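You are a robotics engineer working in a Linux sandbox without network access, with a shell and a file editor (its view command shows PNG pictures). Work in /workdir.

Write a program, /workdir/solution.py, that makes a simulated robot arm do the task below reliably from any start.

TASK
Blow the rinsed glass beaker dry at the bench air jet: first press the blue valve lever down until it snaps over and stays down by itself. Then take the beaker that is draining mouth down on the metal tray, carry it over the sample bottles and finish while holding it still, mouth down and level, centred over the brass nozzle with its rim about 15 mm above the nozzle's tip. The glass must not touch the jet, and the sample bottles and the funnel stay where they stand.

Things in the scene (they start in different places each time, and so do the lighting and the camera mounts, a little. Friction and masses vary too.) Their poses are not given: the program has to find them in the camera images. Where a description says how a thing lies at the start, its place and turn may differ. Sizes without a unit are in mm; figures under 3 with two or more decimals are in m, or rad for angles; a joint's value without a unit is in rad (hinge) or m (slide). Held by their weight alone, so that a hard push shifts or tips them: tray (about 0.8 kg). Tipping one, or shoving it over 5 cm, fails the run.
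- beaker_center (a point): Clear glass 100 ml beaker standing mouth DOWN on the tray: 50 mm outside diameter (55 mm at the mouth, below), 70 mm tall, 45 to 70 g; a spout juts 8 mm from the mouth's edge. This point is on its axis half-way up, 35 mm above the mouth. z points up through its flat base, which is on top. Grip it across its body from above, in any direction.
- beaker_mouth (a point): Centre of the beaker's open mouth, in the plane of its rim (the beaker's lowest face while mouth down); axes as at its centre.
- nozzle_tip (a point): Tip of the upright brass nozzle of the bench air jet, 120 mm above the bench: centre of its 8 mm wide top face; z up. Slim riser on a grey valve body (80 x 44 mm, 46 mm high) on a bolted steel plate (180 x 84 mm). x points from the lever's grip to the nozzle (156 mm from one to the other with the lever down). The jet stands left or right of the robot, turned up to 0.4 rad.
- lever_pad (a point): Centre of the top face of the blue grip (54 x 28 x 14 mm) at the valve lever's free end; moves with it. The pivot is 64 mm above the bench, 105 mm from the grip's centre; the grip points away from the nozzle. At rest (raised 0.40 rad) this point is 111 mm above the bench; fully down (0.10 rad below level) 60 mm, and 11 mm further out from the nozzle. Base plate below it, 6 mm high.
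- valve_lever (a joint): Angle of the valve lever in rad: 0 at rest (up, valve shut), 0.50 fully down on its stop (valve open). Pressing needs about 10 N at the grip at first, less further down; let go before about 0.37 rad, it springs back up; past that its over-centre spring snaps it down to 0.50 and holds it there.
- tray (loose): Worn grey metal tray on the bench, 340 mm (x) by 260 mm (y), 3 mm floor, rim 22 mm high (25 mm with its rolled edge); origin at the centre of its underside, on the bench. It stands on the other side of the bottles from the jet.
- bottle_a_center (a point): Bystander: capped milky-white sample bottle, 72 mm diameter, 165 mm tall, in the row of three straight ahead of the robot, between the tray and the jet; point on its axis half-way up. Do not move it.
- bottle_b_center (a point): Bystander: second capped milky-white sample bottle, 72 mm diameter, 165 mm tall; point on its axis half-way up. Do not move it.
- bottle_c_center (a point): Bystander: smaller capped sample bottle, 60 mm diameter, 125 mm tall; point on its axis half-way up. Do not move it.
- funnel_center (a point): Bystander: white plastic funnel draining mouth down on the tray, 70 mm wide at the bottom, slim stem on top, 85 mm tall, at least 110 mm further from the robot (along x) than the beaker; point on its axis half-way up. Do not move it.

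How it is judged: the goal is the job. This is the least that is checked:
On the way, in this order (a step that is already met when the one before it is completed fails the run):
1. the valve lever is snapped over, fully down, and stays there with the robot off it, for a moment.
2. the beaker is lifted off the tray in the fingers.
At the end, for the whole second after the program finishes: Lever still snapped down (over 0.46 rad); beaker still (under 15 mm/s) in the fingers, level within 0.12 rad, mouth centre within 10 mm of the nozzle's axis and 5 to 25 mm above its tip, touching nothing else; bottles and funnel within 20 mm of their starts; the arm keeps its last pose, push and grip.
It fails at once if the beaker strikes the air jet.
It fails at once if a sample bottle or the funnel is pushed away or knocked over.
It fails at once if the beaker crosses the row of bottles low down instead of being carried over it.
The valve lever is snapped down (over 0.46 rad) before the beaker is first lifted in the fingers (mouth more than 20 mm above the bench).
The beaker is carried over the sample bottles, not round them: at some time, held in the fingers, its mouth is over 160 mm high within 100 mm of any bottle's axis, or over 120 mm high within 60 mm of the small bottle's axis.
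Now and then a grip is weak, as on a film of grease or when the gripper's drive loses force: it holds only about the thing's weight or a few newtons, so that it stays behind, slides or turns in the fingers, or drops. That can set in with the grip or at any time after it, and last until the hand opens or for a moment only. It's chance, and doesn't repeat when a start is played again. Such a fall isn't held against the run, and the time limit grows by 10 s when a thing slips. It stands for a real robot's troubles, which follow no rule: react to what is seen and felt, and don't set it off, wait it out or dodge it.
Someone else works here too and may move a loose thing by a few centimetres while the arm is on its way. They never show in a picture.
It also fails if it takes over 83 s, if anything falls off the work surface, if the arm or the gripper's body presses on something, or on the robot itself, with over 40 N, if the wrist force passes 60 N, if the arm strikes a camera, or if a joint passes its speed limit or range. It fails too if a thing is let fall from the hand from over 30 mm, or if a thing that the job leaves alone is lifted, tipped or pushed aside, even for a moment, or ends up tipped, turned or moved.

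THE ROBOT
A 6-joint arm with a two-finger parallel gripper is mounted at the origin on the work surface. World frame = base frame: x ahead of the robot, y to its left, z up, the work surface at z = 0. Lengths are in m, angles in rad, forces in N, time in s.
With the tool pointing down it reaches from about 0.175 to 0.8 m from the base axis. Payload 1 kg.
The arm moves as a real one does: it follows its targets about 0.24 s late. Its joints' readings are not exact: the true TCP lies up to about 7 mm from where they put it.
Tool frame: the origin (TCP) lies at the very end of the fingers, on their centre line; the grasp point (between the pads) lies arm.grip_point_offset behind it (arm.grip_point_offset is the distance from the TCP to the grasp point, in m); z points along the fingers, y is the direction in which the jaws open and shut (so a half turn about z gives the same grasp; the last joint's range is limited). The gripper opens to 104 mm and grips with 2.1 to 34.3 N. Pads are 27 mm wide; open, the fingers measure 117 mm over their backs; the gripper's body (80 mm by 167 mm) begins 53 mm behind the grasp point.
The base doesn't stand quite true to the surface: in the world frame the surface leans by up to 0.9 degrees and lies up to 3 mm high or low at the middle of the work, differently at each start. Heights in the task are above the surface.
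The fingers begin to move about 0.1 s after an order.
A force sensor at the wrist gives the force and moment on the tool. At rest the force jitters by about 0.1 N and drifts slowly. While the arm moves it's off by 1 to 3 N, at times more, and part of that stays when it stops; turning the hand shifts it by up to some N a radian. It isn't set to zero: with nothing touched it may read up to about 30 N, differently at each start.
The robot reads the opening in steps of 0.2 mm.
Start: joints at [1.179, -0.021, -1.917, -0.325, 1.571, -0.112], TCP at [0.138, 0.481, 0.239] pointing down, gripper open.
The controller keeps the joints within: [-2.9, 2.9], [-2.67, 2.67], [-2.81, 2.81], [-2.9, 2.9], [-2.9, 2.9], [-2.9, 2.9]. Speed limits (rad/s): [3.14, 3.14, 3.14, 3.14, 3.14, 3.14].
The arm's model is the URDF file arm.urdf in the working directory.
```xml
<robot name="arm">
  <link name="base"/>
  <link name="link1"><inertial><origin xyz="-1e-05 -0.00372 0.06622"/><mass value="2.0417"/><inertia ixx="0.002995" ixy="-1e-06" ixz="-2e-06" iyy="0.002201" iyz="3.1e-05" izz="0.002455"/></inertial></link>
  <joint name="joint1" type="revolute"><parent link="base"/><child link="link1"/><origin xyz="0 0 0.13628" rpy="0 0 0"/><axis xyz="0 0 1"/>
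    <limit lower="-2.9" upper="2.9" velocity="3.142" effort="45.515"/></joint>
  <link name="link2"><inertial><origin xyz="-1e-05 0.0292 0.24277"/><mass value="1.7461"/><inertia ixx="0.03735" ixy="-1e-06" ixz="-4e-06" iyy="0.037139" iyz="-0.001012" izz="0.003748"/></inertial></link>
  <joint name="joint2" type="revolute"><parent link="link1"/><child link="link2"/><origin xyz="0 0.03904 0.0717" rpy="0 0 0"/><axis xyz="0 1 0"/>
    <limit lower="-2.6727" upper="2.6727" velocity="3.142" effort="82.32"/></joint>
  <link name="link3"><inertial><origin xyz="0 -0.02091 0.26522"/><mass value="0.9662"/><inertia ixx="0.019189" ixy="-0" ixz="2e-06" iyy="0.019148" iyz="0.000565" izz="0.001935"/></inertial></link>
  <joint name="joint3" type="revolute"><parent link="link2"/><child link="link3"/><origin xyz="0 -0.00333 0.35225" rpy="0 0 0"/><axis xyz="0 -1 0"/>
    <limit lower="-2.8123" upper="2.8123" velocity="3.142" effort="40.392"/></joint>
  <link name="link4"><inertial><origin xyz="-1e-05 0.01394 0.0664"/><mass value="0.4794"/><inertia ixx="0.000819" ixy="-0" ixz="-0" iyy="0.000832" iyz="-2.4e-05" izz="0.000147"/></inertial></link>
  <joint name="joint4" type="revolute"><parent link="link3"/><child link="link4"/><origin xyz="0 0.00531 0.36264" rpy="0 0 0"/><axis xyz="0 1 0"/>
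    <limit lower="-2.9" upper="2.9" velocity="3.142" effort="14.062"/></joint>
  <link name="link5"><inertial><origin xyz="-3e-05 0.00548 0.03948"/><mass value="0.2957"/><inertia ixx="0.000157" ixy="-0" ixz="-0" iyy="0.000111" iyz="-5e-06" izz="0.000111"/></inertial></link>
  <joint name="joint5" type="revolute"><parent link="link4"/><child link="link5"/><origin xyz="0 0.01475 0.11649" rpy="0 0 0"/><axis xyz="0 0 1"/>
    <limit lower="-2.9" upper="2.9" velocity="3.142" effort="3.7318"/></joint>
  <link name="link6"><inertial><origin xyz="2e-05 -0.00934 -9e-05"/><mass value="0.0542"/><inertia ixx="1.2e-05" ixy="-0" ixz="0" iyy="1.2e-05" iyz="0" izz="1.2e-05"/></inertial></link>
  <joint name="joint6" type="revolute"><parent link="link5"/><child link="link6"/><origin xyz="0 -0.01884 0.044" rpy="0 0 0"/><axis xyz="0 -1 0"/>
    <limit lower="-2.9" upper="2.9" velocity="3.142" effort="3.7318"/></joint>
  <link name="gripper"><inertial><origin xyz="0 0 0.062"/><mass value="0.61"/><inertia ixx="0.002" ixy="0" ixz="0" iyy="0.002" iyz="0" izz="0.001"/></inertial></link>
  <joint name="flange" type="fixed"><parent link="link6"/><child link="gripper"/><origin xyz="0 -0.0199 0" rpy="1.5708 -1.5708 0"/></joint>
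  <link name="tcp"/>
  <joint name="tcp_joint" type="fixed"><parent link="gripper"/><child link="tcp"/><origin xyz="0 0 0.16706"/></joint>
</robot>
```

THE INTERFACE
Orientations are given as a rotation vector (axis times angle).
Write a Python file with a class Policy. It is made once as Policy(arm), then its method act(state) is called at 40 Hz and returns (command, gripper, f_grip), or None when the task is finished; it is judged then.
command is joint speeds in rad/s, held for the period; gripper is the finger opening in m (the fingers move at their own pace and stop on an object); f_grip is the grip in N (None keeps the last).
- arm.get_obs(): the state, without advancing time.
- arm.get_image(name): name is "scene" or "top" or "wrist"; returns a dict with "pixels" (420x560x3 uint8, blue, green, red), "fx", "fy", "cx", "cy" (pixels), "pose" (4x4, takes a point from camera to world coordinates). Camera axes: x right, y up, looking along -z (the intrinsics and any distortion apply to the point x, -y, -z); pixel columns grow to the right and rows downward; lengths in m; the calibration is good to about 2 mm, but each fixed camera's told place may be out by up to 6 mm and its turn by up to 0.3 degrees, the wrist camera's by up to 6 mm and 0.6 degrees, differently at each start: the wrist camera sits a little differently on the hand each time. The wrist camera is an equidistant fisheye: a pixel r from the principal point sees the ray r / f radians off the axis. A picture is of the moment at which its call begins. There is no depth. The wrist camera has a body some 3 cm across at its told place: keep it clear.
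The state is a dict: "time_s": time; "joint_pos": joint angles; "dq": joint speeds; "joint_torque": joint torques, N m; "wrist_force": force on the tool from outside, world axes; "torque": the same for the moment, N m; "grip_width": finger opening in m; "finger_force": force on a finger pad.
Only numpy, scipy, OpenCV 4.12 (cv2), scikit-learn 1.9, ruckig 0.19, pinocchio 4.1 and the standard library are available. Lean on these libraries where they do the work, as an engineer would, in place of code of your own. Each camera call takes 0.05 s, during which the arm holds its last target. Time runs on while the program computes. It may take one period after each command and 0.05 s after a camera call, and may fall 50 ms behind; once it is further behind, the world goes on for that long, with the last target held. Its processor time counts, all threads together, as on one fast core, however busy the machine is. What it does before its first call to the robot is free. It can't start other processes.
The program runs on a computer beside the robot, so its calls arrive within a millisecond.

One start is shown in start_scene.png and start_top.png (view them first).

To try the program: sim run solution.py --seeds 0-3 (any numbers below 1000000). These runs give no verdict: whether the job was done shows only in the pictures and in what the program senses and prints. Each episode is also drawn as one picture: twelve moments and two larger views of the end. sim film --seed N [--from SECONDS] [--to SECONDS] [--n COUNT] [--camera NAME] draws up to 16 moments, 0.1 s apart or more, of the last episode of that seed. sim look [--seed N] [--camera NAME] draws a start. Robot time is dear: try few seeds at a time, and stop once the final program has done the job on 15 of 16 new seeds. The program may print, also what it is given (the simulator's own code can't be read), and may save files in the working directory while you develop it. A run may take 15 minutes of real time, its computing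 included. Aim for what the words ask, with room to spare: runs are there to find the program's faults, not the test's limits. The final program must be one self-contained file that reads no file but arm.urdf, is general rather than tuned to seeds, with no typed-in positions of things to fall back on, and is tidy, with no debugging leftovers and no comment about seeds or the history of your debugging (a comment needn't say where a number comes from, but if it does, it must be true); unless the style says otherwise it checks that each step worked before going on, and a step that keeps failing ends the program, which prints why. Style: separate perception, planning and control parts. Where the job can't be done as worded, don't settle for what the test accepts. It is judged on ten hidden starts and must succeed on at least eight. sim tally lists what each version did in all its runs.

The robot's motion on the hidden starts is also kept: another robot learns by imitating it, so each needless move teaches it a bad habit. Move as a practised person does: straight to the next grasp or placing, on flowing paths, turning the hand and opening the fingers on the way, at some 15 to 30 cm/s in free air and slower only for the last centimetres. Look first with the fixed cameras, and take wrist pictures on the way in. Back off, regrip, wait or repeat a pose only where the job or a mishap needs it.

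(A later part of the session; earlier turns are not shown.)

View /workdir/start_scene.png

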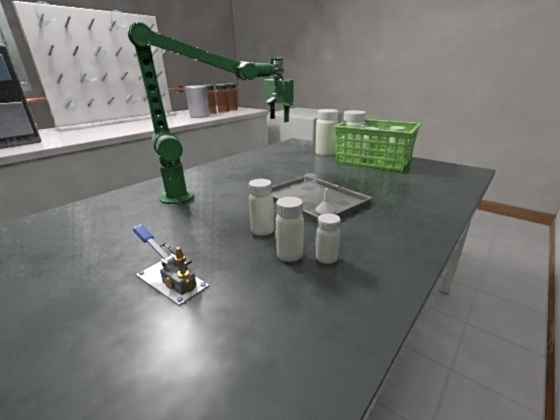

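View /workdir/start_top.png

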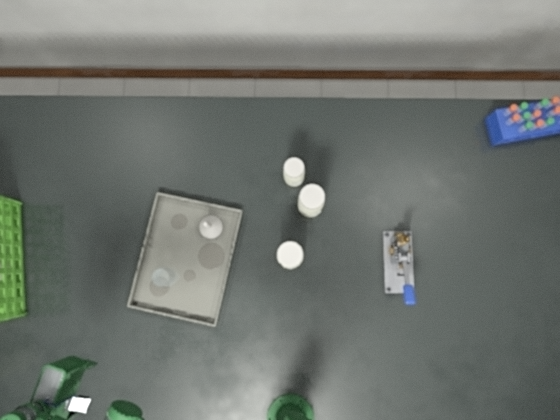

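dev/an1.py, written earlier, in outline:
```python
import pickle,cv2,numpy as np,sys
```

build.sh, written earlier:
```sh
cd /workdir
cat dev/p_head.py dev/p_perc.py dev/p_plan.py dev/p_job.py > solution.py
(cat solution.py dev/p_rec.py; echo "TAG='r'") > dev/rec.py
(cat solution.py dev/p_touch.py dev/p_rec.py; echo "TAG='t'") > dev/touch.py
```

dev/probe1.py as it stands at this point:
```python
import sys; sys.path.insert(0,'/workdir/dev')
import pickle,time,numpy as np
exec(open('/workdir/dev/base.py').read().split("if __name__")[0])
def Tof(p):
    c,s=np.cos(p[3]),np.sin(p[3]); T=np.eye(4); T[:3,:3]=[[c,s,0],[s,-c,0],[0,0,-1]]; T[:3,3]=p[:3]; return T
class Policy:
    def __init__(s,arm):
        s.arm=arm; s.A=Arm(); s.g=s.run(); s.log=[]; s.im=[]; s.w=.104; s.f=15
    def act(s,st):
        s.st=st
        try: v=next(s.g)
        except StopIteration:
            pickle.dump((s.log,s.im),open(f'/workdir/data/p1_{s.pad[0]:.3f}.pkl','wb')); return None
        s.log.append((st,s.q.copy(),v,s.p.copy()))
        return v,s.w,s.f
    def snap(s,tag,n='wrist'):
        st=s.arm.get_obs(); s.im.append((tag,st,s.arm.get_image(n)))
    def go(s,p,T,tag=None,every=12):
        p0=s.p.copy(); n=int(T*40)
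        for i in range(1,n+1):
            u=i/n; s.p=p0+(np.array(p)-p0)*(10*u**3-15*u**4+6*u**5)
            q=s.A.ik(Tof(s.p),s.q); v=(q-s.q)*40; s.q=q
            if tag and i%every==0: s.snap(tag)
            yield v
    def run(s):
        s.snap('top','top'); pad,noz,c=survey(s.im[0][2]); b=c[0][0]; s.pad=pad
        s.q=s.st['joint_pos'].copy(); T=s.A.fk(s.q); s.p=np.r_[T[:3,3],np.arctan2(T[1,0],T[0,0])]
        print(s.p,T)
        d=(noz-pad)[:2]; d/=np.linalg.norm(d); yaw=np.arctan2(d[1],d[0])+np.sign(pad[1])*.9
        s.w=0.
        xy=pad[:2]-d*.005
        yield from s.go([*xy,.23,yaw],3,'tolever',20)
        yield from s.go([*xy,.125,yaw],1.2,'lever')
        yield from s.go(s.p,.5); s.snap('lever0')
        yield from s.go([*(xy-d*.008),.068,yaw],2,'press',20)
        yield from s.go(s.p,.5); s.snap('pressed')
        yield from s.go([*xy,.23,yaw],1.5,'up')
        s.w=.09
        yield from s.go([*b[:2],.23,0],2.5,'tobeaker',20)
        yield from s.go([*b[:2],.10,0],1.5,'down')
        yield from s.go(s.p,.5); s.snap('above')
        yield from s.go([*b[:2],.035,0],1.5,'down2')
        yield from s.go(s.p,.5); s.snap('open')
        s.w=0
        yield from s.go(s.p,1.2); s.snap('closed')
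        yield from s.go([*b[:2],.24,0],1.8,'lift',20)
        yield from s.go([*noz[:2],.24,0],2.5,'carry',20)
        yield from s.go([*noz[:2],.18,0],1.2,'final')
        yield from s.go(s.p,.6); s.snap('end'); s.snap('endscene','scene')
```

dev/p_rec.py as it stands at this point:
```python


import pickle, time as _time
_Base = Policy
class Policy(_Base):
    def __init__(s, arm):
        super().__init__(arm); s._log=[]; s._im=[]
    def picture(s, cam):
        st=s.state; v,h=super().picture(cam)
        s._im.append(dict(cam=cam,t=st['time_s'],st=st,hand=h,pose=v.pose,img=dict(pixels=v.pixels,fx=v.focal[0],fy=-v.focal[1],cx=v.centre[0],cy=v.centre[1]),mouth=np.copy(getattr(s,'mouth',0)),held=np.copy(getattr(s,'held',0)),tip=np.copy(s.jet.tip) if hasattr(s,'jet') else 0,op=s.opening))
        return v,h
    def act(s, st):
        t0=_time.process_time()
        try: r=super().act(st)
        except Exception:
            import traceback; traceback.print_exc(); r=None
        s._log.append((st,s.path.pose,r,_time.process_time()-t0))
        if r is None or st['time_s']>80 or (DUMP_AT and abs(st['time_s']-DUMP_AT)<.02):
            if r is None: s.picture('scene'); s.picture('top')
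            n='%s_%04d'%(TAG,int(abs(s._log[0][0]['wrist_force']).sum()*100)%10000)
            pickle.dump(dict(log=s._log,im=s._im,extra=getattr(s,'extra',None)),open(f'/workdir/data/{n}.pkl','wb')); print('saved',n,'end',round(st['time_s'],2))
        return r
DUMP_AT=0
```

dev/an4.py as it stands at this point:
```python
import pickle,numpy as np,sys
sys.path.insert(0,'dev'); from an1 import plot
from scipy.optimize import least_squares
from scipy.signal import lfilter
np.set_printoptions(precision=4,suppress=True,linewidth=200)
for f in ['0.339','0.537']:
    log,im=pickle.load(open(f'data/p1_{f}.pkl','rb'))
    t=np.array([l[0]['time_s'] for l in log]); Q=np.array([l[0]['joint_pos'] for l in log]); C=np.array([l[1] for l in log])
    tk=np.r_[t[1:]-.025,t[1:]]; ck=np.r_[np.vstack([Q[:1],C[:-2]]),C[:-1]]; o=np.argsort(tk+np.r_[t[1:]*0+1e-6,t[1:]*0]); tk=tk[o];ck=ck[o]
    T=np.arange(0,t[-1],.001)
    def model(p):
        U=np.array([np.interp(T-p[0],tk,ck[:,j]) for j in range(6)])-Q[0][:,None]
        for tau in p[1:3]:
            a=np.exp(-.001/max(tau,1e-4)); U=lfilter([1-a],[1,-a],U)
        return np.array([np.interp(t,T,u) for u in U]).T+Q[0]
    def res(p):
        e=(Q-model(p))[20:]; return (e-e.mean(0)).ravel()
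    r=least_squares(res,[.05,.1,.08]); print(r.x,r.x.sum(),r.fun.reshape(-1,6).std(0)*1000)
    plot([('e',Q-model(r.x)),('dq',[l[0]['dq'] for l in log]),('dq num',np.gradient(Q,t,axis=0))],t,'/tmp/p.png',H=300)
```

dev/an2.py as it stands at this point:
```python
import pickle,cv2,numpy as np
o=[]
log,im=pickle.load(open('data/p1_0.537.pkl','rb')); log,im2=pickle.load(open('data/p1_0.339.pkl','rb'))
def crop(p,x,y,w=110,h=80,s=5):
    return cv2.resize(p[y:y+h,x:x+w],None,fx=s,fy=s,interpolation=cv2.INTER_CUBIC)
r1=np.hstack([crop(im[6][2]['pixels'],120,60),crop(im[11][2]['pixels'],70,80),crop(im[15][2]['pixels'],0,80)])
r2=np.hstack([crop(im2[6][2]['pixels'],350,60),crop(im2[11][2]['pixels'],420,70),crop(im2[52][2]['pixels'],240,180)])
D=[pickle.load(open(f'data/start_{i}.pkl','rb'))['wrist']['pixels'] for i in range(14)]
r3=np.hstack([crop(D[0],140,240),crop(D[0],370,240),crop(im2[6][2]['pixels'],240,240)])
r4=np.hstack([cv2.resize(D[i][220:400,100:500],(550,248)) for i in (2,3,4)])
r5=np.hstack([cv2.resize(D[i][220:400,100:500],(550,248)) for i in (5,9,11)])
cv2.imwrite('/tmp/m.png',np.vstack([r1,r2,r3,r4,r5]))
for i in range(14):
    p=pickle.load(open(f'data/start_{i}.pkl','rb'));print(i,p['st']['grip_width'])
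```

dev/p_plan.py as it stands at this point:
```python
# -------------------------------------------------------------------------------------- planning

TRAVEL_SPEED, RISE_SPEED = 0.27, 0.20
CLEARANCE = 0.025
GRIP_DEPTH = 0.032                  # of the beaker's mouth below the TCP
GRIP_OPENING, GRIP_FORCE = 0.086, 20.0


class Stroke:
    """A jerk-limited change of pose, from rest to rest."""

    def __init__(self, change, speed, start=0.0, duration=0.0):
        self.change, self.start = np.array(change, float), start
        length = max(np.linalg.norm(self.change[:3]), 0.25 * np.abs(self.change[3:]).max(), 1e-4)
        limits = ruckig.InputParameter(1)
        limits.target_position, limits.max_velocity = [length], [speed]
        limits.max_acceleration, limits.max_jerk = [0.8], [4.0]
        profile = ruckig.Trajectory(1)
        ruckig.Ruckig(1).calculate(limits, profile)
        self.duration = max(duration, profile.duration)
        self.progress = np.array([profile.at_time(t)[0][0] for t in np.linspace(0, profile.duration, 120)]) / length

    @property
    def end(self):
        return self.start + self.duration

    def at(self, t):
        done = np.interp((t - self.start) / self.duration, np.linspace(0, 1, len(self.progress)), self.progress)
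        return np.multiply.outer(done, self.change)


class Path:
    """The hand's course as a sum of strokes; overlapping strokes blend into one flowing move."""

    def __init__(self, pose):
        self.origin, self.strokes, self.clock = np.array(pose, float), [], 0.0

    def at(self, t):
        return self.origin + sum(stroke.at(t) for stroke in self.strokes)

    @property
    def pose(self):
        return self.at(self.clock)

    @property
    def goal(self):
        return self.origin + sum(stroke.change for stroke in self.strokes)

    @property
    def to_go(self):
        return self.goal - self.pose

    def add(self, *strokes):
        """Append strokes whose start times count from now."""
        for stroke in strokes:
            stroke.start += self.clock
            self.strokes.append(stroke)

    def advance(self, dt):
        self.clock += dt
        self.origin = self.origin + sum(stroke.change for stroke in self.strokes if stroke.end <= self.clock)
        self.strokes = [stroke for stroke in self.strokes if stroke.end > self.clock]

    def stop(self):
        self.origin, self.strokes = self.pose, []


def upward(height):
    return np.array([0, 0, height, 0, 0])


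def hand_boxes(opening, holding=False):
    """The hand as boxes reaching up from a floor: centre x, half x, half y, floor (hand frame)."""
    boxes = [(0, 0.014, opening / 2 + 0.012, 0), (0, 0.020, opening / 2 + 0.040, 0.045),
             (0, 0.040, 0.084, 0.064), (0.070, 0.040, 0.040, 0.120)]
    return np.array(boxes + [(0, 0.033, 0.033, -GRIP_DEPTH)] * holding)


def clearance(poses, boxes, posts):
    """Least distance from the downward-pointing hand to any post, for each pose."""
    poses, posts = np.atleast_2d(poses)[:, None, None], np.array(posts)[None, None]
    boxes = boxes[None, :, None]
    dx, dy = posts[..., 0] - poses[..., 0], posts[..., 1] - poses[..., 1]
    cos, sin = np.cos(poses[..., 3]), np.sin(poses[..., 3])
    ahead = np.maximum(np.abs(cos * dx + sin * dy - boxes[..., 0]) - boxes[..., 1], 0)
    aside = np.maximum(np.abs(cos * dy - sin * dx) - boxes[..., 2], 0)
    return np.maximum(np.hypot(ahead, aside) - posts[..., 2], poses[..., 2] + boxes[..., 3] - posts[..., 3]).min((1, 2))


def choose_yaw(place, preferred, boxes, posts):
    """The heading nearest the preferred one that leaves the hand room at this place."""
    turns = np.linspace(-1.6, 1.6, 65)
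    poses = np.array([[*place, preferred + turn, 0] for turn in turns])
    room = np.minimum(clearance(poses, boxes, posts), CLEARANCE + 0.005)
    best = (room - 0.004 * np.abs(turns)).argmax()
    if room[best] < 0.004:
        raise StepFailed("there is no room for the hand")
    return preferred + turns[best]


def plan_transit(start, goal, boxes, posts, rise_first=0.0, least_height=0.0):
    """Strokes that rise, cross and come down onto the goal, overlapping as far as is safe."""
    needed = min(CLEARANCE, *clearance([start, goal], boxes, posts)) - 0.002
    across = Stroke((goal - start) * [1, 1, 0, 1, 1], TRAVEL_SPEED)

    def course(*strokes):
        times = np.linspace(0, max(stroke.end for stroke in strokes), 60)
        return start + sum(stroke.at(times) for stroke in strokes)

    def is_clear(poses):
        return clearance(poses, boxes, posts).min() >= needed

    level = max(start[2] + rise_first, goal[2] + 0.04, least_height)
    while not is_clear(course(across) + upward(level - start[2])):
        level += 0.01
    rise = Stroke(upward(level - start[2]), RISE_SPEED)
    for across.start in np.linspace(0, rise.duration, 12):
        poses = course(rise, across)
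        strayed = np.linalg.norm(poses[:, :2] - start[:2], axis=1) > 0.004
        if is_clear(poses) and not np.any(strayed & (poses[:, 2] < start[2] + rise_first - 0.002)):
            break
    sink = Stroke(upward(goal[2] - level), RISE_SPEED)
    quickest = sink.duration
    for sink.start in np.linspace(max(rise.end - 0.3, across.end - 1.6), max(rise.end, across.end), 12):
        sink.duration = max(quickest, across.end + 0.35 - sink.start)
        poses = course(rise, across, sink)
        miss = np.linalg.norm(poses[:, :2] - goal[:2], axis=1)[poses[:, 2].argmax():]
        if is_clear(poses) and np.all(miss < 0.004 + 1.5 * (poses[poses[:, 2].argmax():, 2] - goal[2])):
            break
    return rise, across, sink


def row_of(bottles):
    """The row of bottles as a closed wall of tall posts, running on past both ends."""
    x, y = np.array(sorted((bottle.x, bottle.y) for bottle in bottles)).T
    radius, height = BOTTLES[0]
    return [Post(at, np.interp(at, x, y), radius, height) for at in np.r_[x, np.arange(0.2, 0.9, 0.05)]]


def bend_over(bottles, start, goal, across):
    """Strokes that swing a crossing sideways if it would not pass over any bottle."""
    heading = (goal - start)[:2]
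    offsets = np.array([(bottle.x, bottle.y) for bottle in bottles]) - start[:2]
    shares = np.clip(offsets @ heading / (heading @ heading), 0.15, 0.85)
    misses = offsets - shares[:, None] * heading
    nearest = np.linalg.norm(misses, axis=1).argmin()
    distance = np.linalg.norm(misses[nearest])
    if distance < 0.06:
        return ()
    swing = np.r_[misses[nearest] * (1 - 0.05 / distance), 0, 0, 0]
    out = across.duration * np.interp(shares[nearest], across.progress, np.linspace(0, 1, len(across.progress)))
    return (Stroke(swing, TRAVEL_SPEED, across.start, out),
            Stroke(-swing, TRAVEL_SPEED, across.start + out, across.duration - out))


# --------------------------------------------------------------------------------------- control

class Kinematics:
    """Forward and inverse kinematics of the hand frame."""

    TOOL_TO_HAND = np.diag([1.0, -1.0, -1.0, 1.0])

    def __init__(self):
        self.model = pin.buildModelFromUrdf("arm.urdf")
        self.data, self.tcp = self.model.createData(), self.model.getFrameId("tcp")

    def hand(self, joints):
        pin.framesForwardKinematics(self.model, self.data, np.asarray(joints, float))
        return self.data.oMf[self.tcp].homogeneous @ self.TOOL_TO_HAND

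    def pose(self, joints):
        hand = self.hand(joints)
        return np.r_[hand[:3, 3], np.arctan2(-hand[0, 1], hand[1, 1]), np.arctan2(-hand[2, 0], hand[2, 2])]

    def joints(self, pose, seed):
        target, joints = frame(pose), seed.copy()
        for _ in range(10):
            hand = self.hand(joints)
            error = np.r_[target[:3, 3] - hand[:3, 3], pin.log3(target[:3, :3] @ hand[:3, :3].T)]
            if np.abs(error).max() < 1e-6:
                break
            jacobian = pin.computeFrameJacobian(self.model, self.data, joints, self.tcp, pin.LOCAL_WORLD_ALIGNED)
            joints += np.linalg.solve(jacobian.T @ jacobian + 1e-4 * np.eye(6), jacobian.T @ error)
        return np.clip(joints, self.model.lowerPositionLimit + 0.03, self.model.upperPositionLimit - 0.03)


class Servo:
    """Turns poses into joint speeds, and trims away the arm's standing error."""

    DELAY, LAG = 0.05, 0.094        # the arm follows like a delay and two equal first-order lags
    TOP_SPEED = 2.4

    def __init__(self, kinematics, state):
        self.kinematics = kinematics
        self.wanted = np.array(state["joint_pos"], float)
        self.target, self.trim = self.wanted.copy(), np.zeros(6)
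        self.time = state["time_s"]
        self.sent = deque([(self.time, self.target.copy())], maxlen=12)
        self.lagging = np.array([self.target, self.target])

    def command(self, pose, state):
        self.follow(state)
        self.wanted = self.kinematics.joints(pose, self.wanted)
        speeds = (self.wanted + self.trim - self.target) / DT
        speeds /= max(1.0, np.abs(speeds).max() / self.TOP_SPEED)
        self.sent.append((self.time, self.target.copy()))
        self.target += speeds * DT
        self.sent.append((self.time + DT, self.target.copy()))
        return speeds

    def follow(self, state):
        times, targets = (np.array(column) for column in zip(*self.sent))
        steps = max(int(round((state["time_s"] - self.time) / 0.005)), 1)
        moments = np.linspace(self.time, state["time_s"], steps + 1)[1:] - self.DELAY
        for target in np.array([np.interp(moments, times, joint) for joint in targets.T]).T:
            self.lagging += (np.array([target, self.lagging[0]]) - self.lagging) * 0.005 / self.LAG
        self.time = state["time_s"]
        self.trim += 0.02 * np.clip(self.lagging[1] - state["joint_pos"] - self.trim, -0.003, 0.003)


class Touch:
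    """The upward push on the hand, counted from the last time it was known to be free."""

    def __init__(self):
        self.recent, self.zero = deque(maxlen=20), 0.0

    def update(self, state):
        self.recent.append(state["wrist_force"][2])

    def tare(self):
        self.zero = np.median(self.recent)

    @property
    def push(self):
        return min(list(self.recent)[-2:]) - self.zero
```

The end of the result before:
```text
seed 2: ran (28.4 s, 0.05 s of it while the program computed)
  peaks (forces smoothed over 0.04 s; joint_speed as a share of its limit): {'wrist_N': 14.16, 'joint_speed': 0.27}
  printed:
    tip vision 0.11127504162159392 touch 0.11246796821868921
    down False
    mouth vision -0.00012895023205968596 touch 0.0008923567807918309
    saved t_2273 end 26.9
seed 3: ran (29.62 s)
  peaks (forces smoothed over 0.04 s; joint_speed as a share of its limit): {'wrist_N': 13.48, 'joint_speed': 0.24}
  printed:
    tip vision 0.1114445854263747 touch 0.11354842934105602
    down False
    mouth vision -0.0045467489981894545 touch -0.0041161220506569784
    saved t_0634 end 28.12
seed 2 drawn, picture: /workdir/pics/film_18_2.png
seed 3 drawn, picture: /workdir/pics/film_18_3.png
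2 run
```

```bash
cd /workdir; cat > dev/lib.py <<'E'
import pickle,time,glob,sys,os
exec(open('/workdir/solution.py').read())
sys.path.insert(0,'/workdir/dev'); from an1 import plot
np.set_printoptions(precision=1,suppress=True,linewidth=200,legacy='1.25')
K=Kinematics()
def load(n): return pickle.load(open(f'/workdir/data/{n}.pkl','rb'))
def V(m): return View(m['img'],m['pose'],m['cam']=='wrist')
def sheet(ims,fn,n=4,s=.8):
    ims=list(ims); ims+=[ims[0]*0]*(-len(ims)%n)
    cv2.imwrite(fn,cv2.resize(np.vstack([np.hstack(ims[i:i+n]) for i in range(0,len(ims),n)]),None,fx=s,fy=s,interpolation=cv2.INTER_AREA))
def lab(p,t):
    p=p.copy(); cv2.putText(p,t,(4,16),0,.55,(0,0,255),2); return p
def curves(d,fn='/tmp/p.png'):
    log=d['log']; t=np.array([l[0]['time_s'] for l in log]); P=np.array([K.pose(l[0]['joint_pos']) for l in log]); F=np.array([l[0]['wrist_force'] for l in log])
    v=np.gradient(P[:,:3],t,axis=0)
    plot([('z',np.c_[P[:,2],[l[1][2] for l in log]]),('v',np.c_[v,np.linalg.norm(v,axis=1)]),('yaw pitch',P[:,3:]),('F',F-F[0]),('w',[l[0]['grip_width'] for l in log]),('ff',[l[0]['finger_force'] for l in log]),('cpu',[l[3] for l in log])],t,fn,H=170)
E
python -c "
exec(open('dev/lib.py').read())
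d=load('t_2273'); curves(d)
sheet([lab(m['img']['pixels'],f'{i} {m[\"t\"]:.1f}') for i,m in enumerate(d['im'])][2:42],'/tmp/m.png',6,.55)
"
```

View /tmp/m.png

View /tmp/p.png

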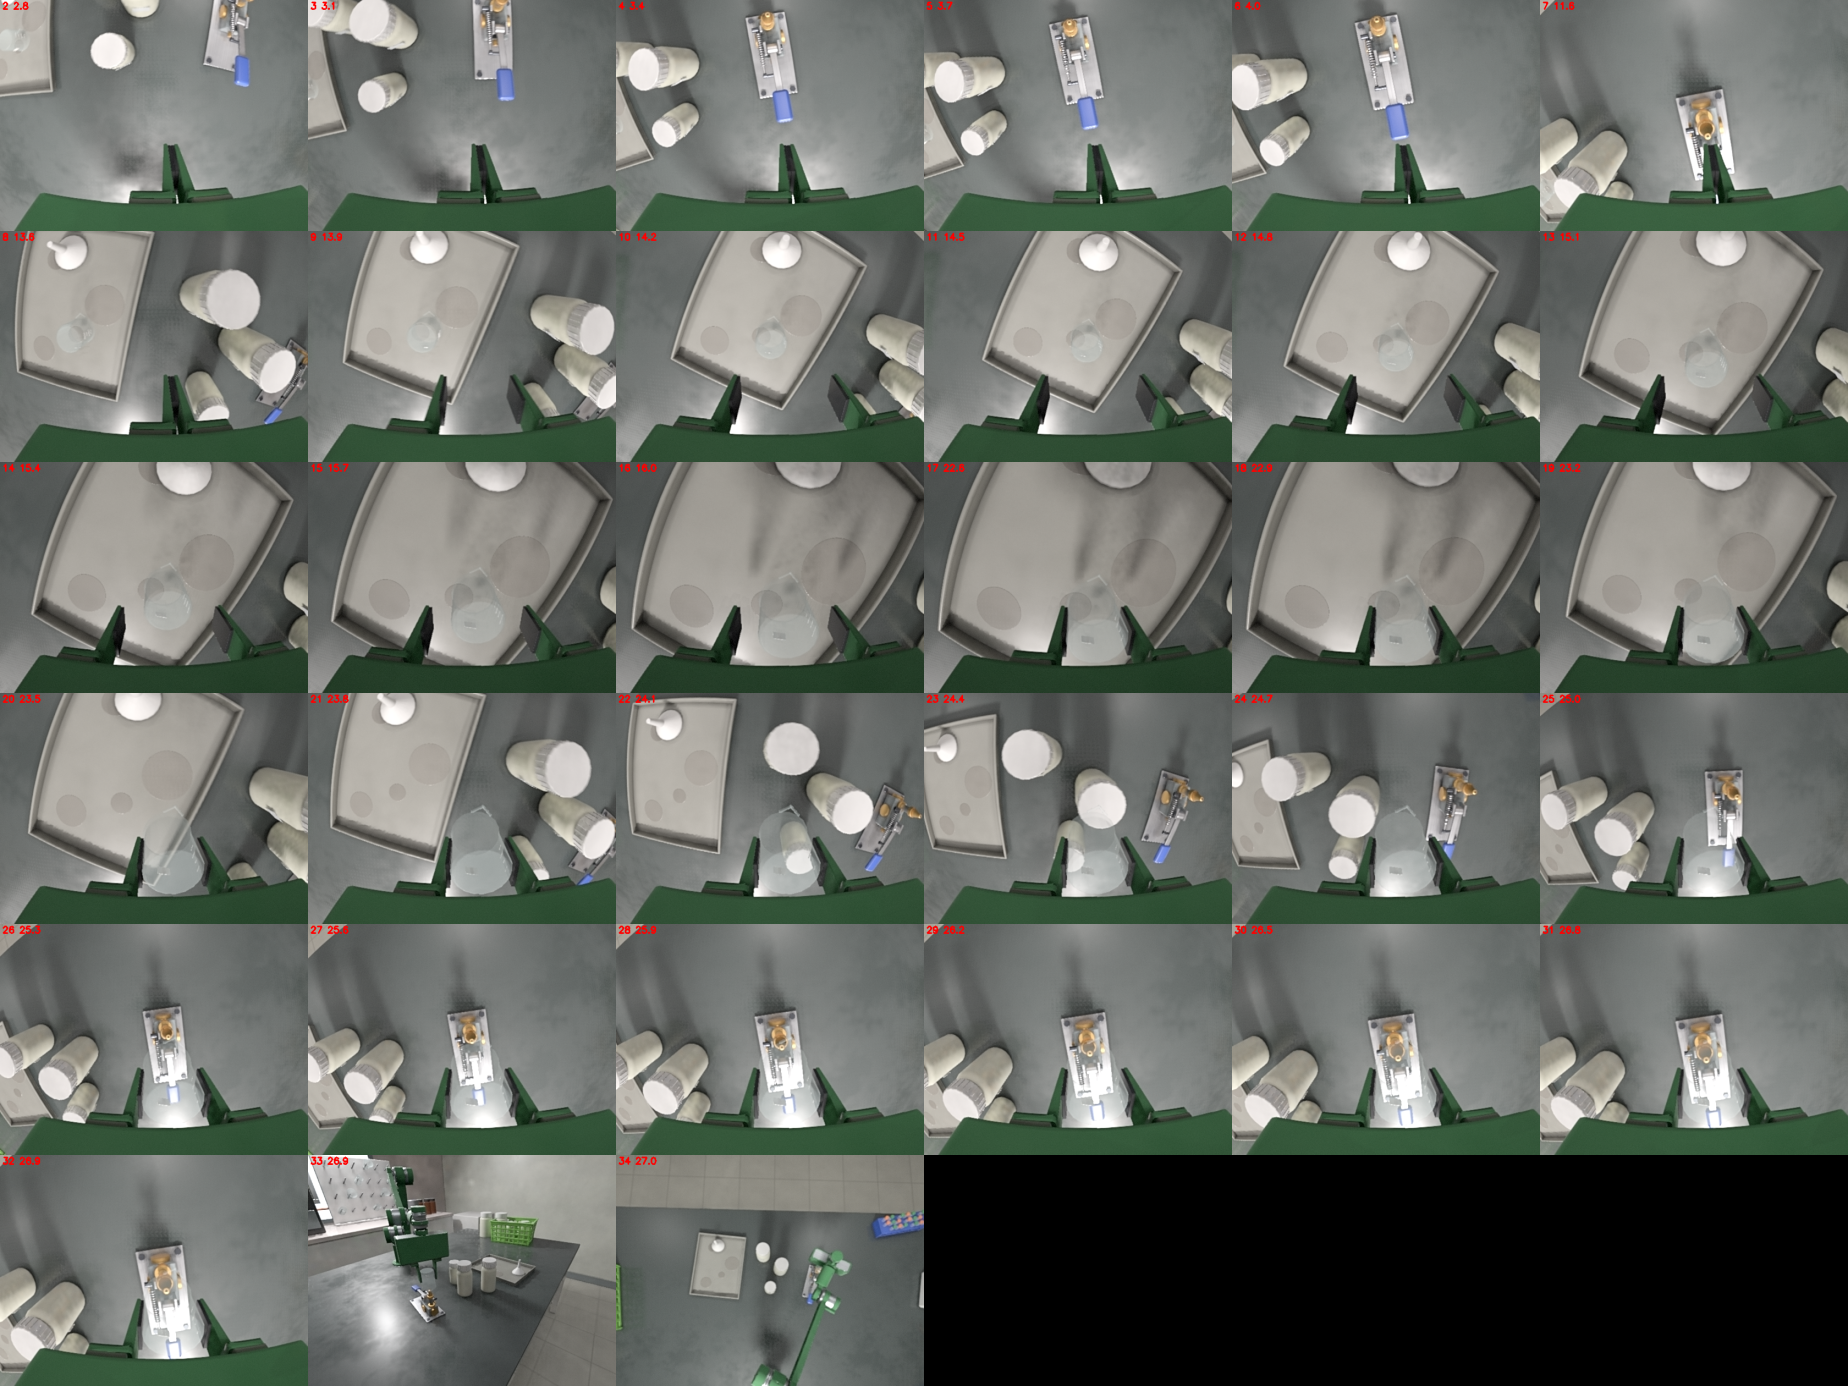

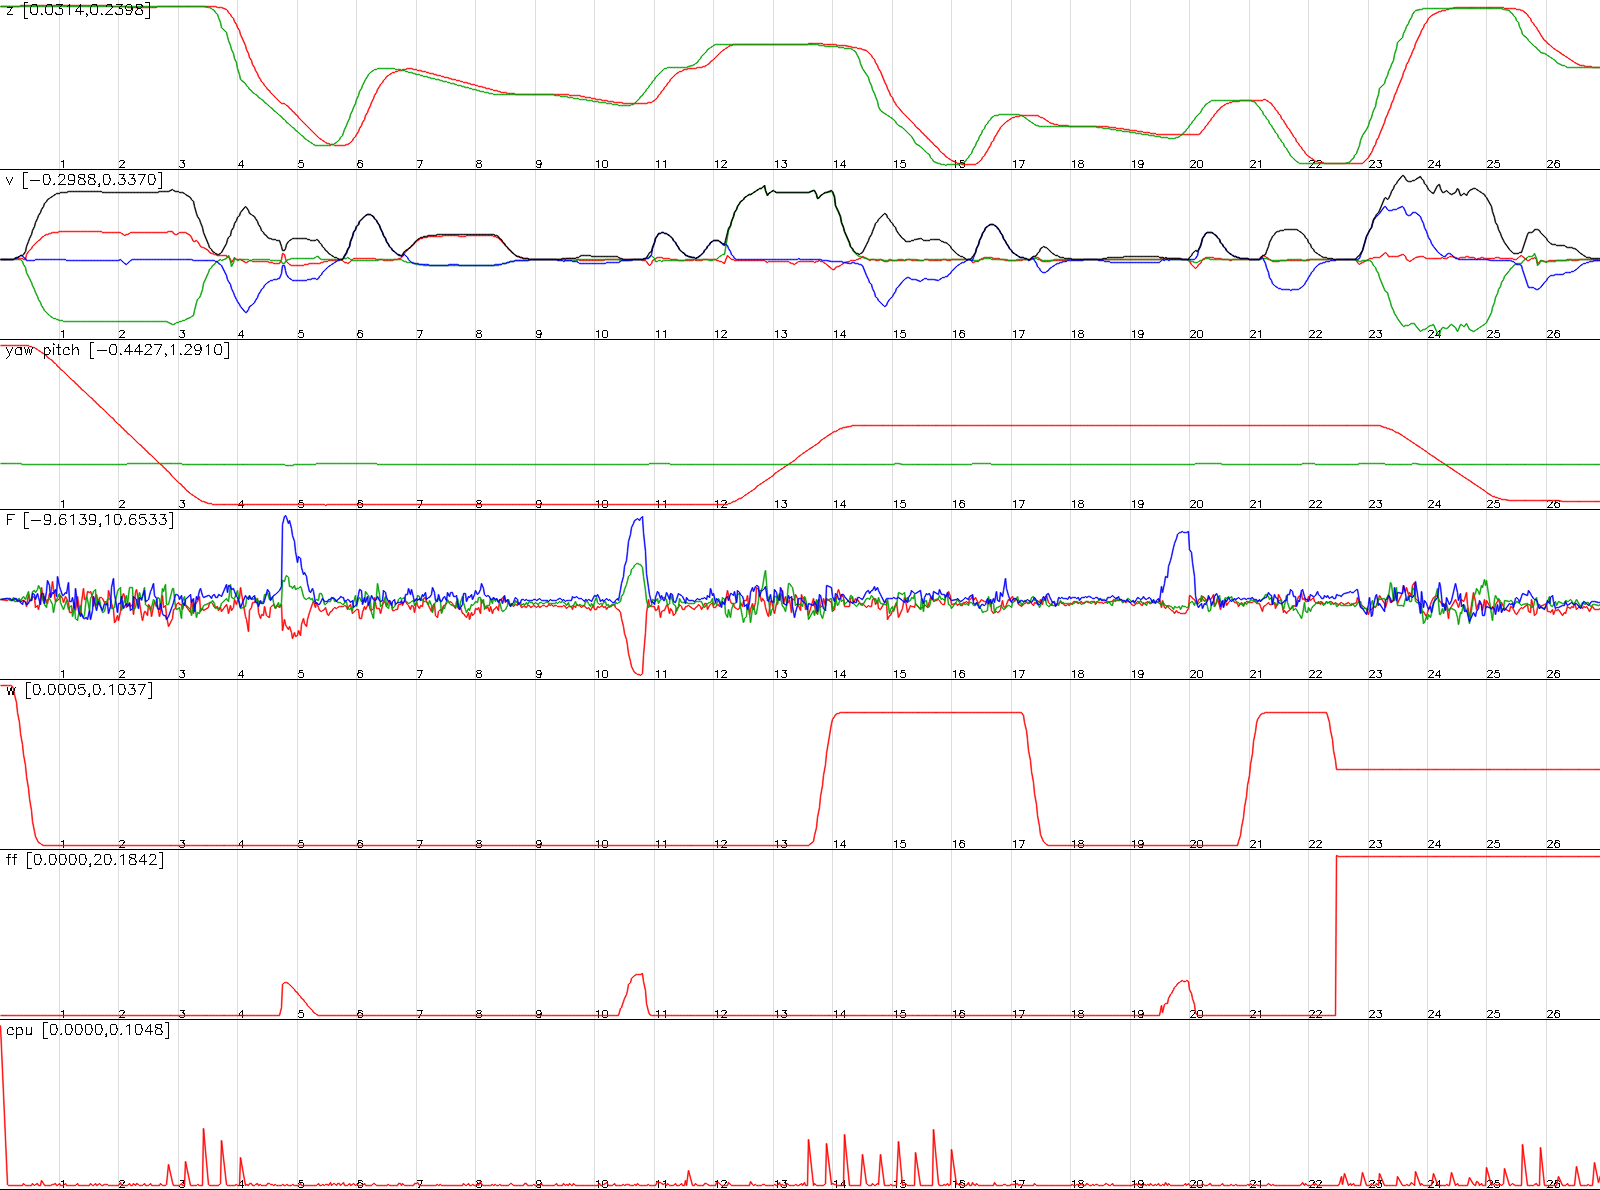

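```bash
cd /workdir; python - <<'E'
s=open('dev/p_plan.py').read()
a=s.index("        miss = np.linalg.norm(poses[:, :2] - goal[:2]"); b=s.index("            break\n    return rise")
s=s[:a]+'''        last = poses[np.linalg.norm(poses[:, :2] - goal[:2], axis=1) > 0.003][-1:]
        if is_clear(poses) and np.all(last[:, 2] > goal[2] + 0.02):
'''+s[b:]
s=s.replace("sink.duration = max(quickest, across.end + 0.35 - sink.start)","sink.duration = max(quickest, across.end + 0.45 - sink.start)").replace("across.end - 1.6","across.end - 1.0")
open('dev/p_plan.py','w').write(s)
E
sh dev/build.sh; sim run dev/rec.py --seeds 4-11
```

```text
seed 4: ran (14.57 s)
  peaks (forces smoothed over 0.04 s; joint_speed as a share of its limit): {'wrist_N': 11.28, 'joint_speed': 0.2}
  printed:
    down True
    saved r_1998 end 13.07
seed 5: ran (13.65 s)
  peaks (forces smoothed over 0.04 s; joint_speed as a share of its limit): {'wrist_N': 11.07, 'joint_speed': 0.17}
  printed:
    down True
    saved r_2024 end 12.15
seed 6: ran (14.12 s)
  peaks (forces smoothed over 0.04 s; joint_speed as a share of its limit): {'wrist_N': 10.91, 'joint_speed': 0.28}
  printed:
    down True
    saved r_2473 end 12.68
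seed 7: ran (14.05 s)
  peaks (forces smoothed over 0.04 s; joint_speed as a share of its limit): {'wrist_N': 11.14, 'joint_speed': 0.28}
  printed:
    down True
    saved r_1626 end 12.6
seed 8: ran (14.6 s, 0.05 s of it while the program computed)
  peaks (forces smoothed over 0.04 s; joint_speed as a share of its limit): {'wrist_N': 11.23, 'joint_speed': 0.25}
  printed:
    down True
    saved r_1127 end 13.1
seed 9: ran (14.1 s)
  peaks (forces smoothed over 0.04 s; joint_speed as a share of its limit): {'wrist_N': 10.65, 'joint_speed': 0.28}
  printed:
    down True
    saved r_1995 end 12.65
seed 10: ran (13.32 s, 0.12 s of it while the program computed)
  peaks (forces smoothed over 0.04 s; joint_speed as a share of its limit): {'wrist_N': 10.57, 'joint_speed': 0.22}
  printed:
    down True
    saved r_3792 end 11.8
seed 11: ran (14.2 s)
  peaks (forces smoothed over 0.04 s; joint_speed as a share of its limit): {'wrist_N': 10.31, 'joint_speed': 0.22}
  printed:
    down True
    saved r_2309 end 12.75
seed 4 drawn, picture: /workdir/pics/film_26_4.png
seed 5 drawn, picture: /workdir/pics/film_26_5.png
seed 6 drawn, picture: /workdir/pics/film_26_6.png
seed 7 drawn, picture: /workdir/pics/film_26_7.png
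seed 8 drawn, picture: /workdir/pics/film_26_8.png
seed 9 drawn, picture: /workdir/pics/film_26_9.png
seed 10 drawn, picture: /workdir/pics/film_26_10.png
seed 11 drawn, picture: /workdir/pics/film_26_11.png
8 run
```

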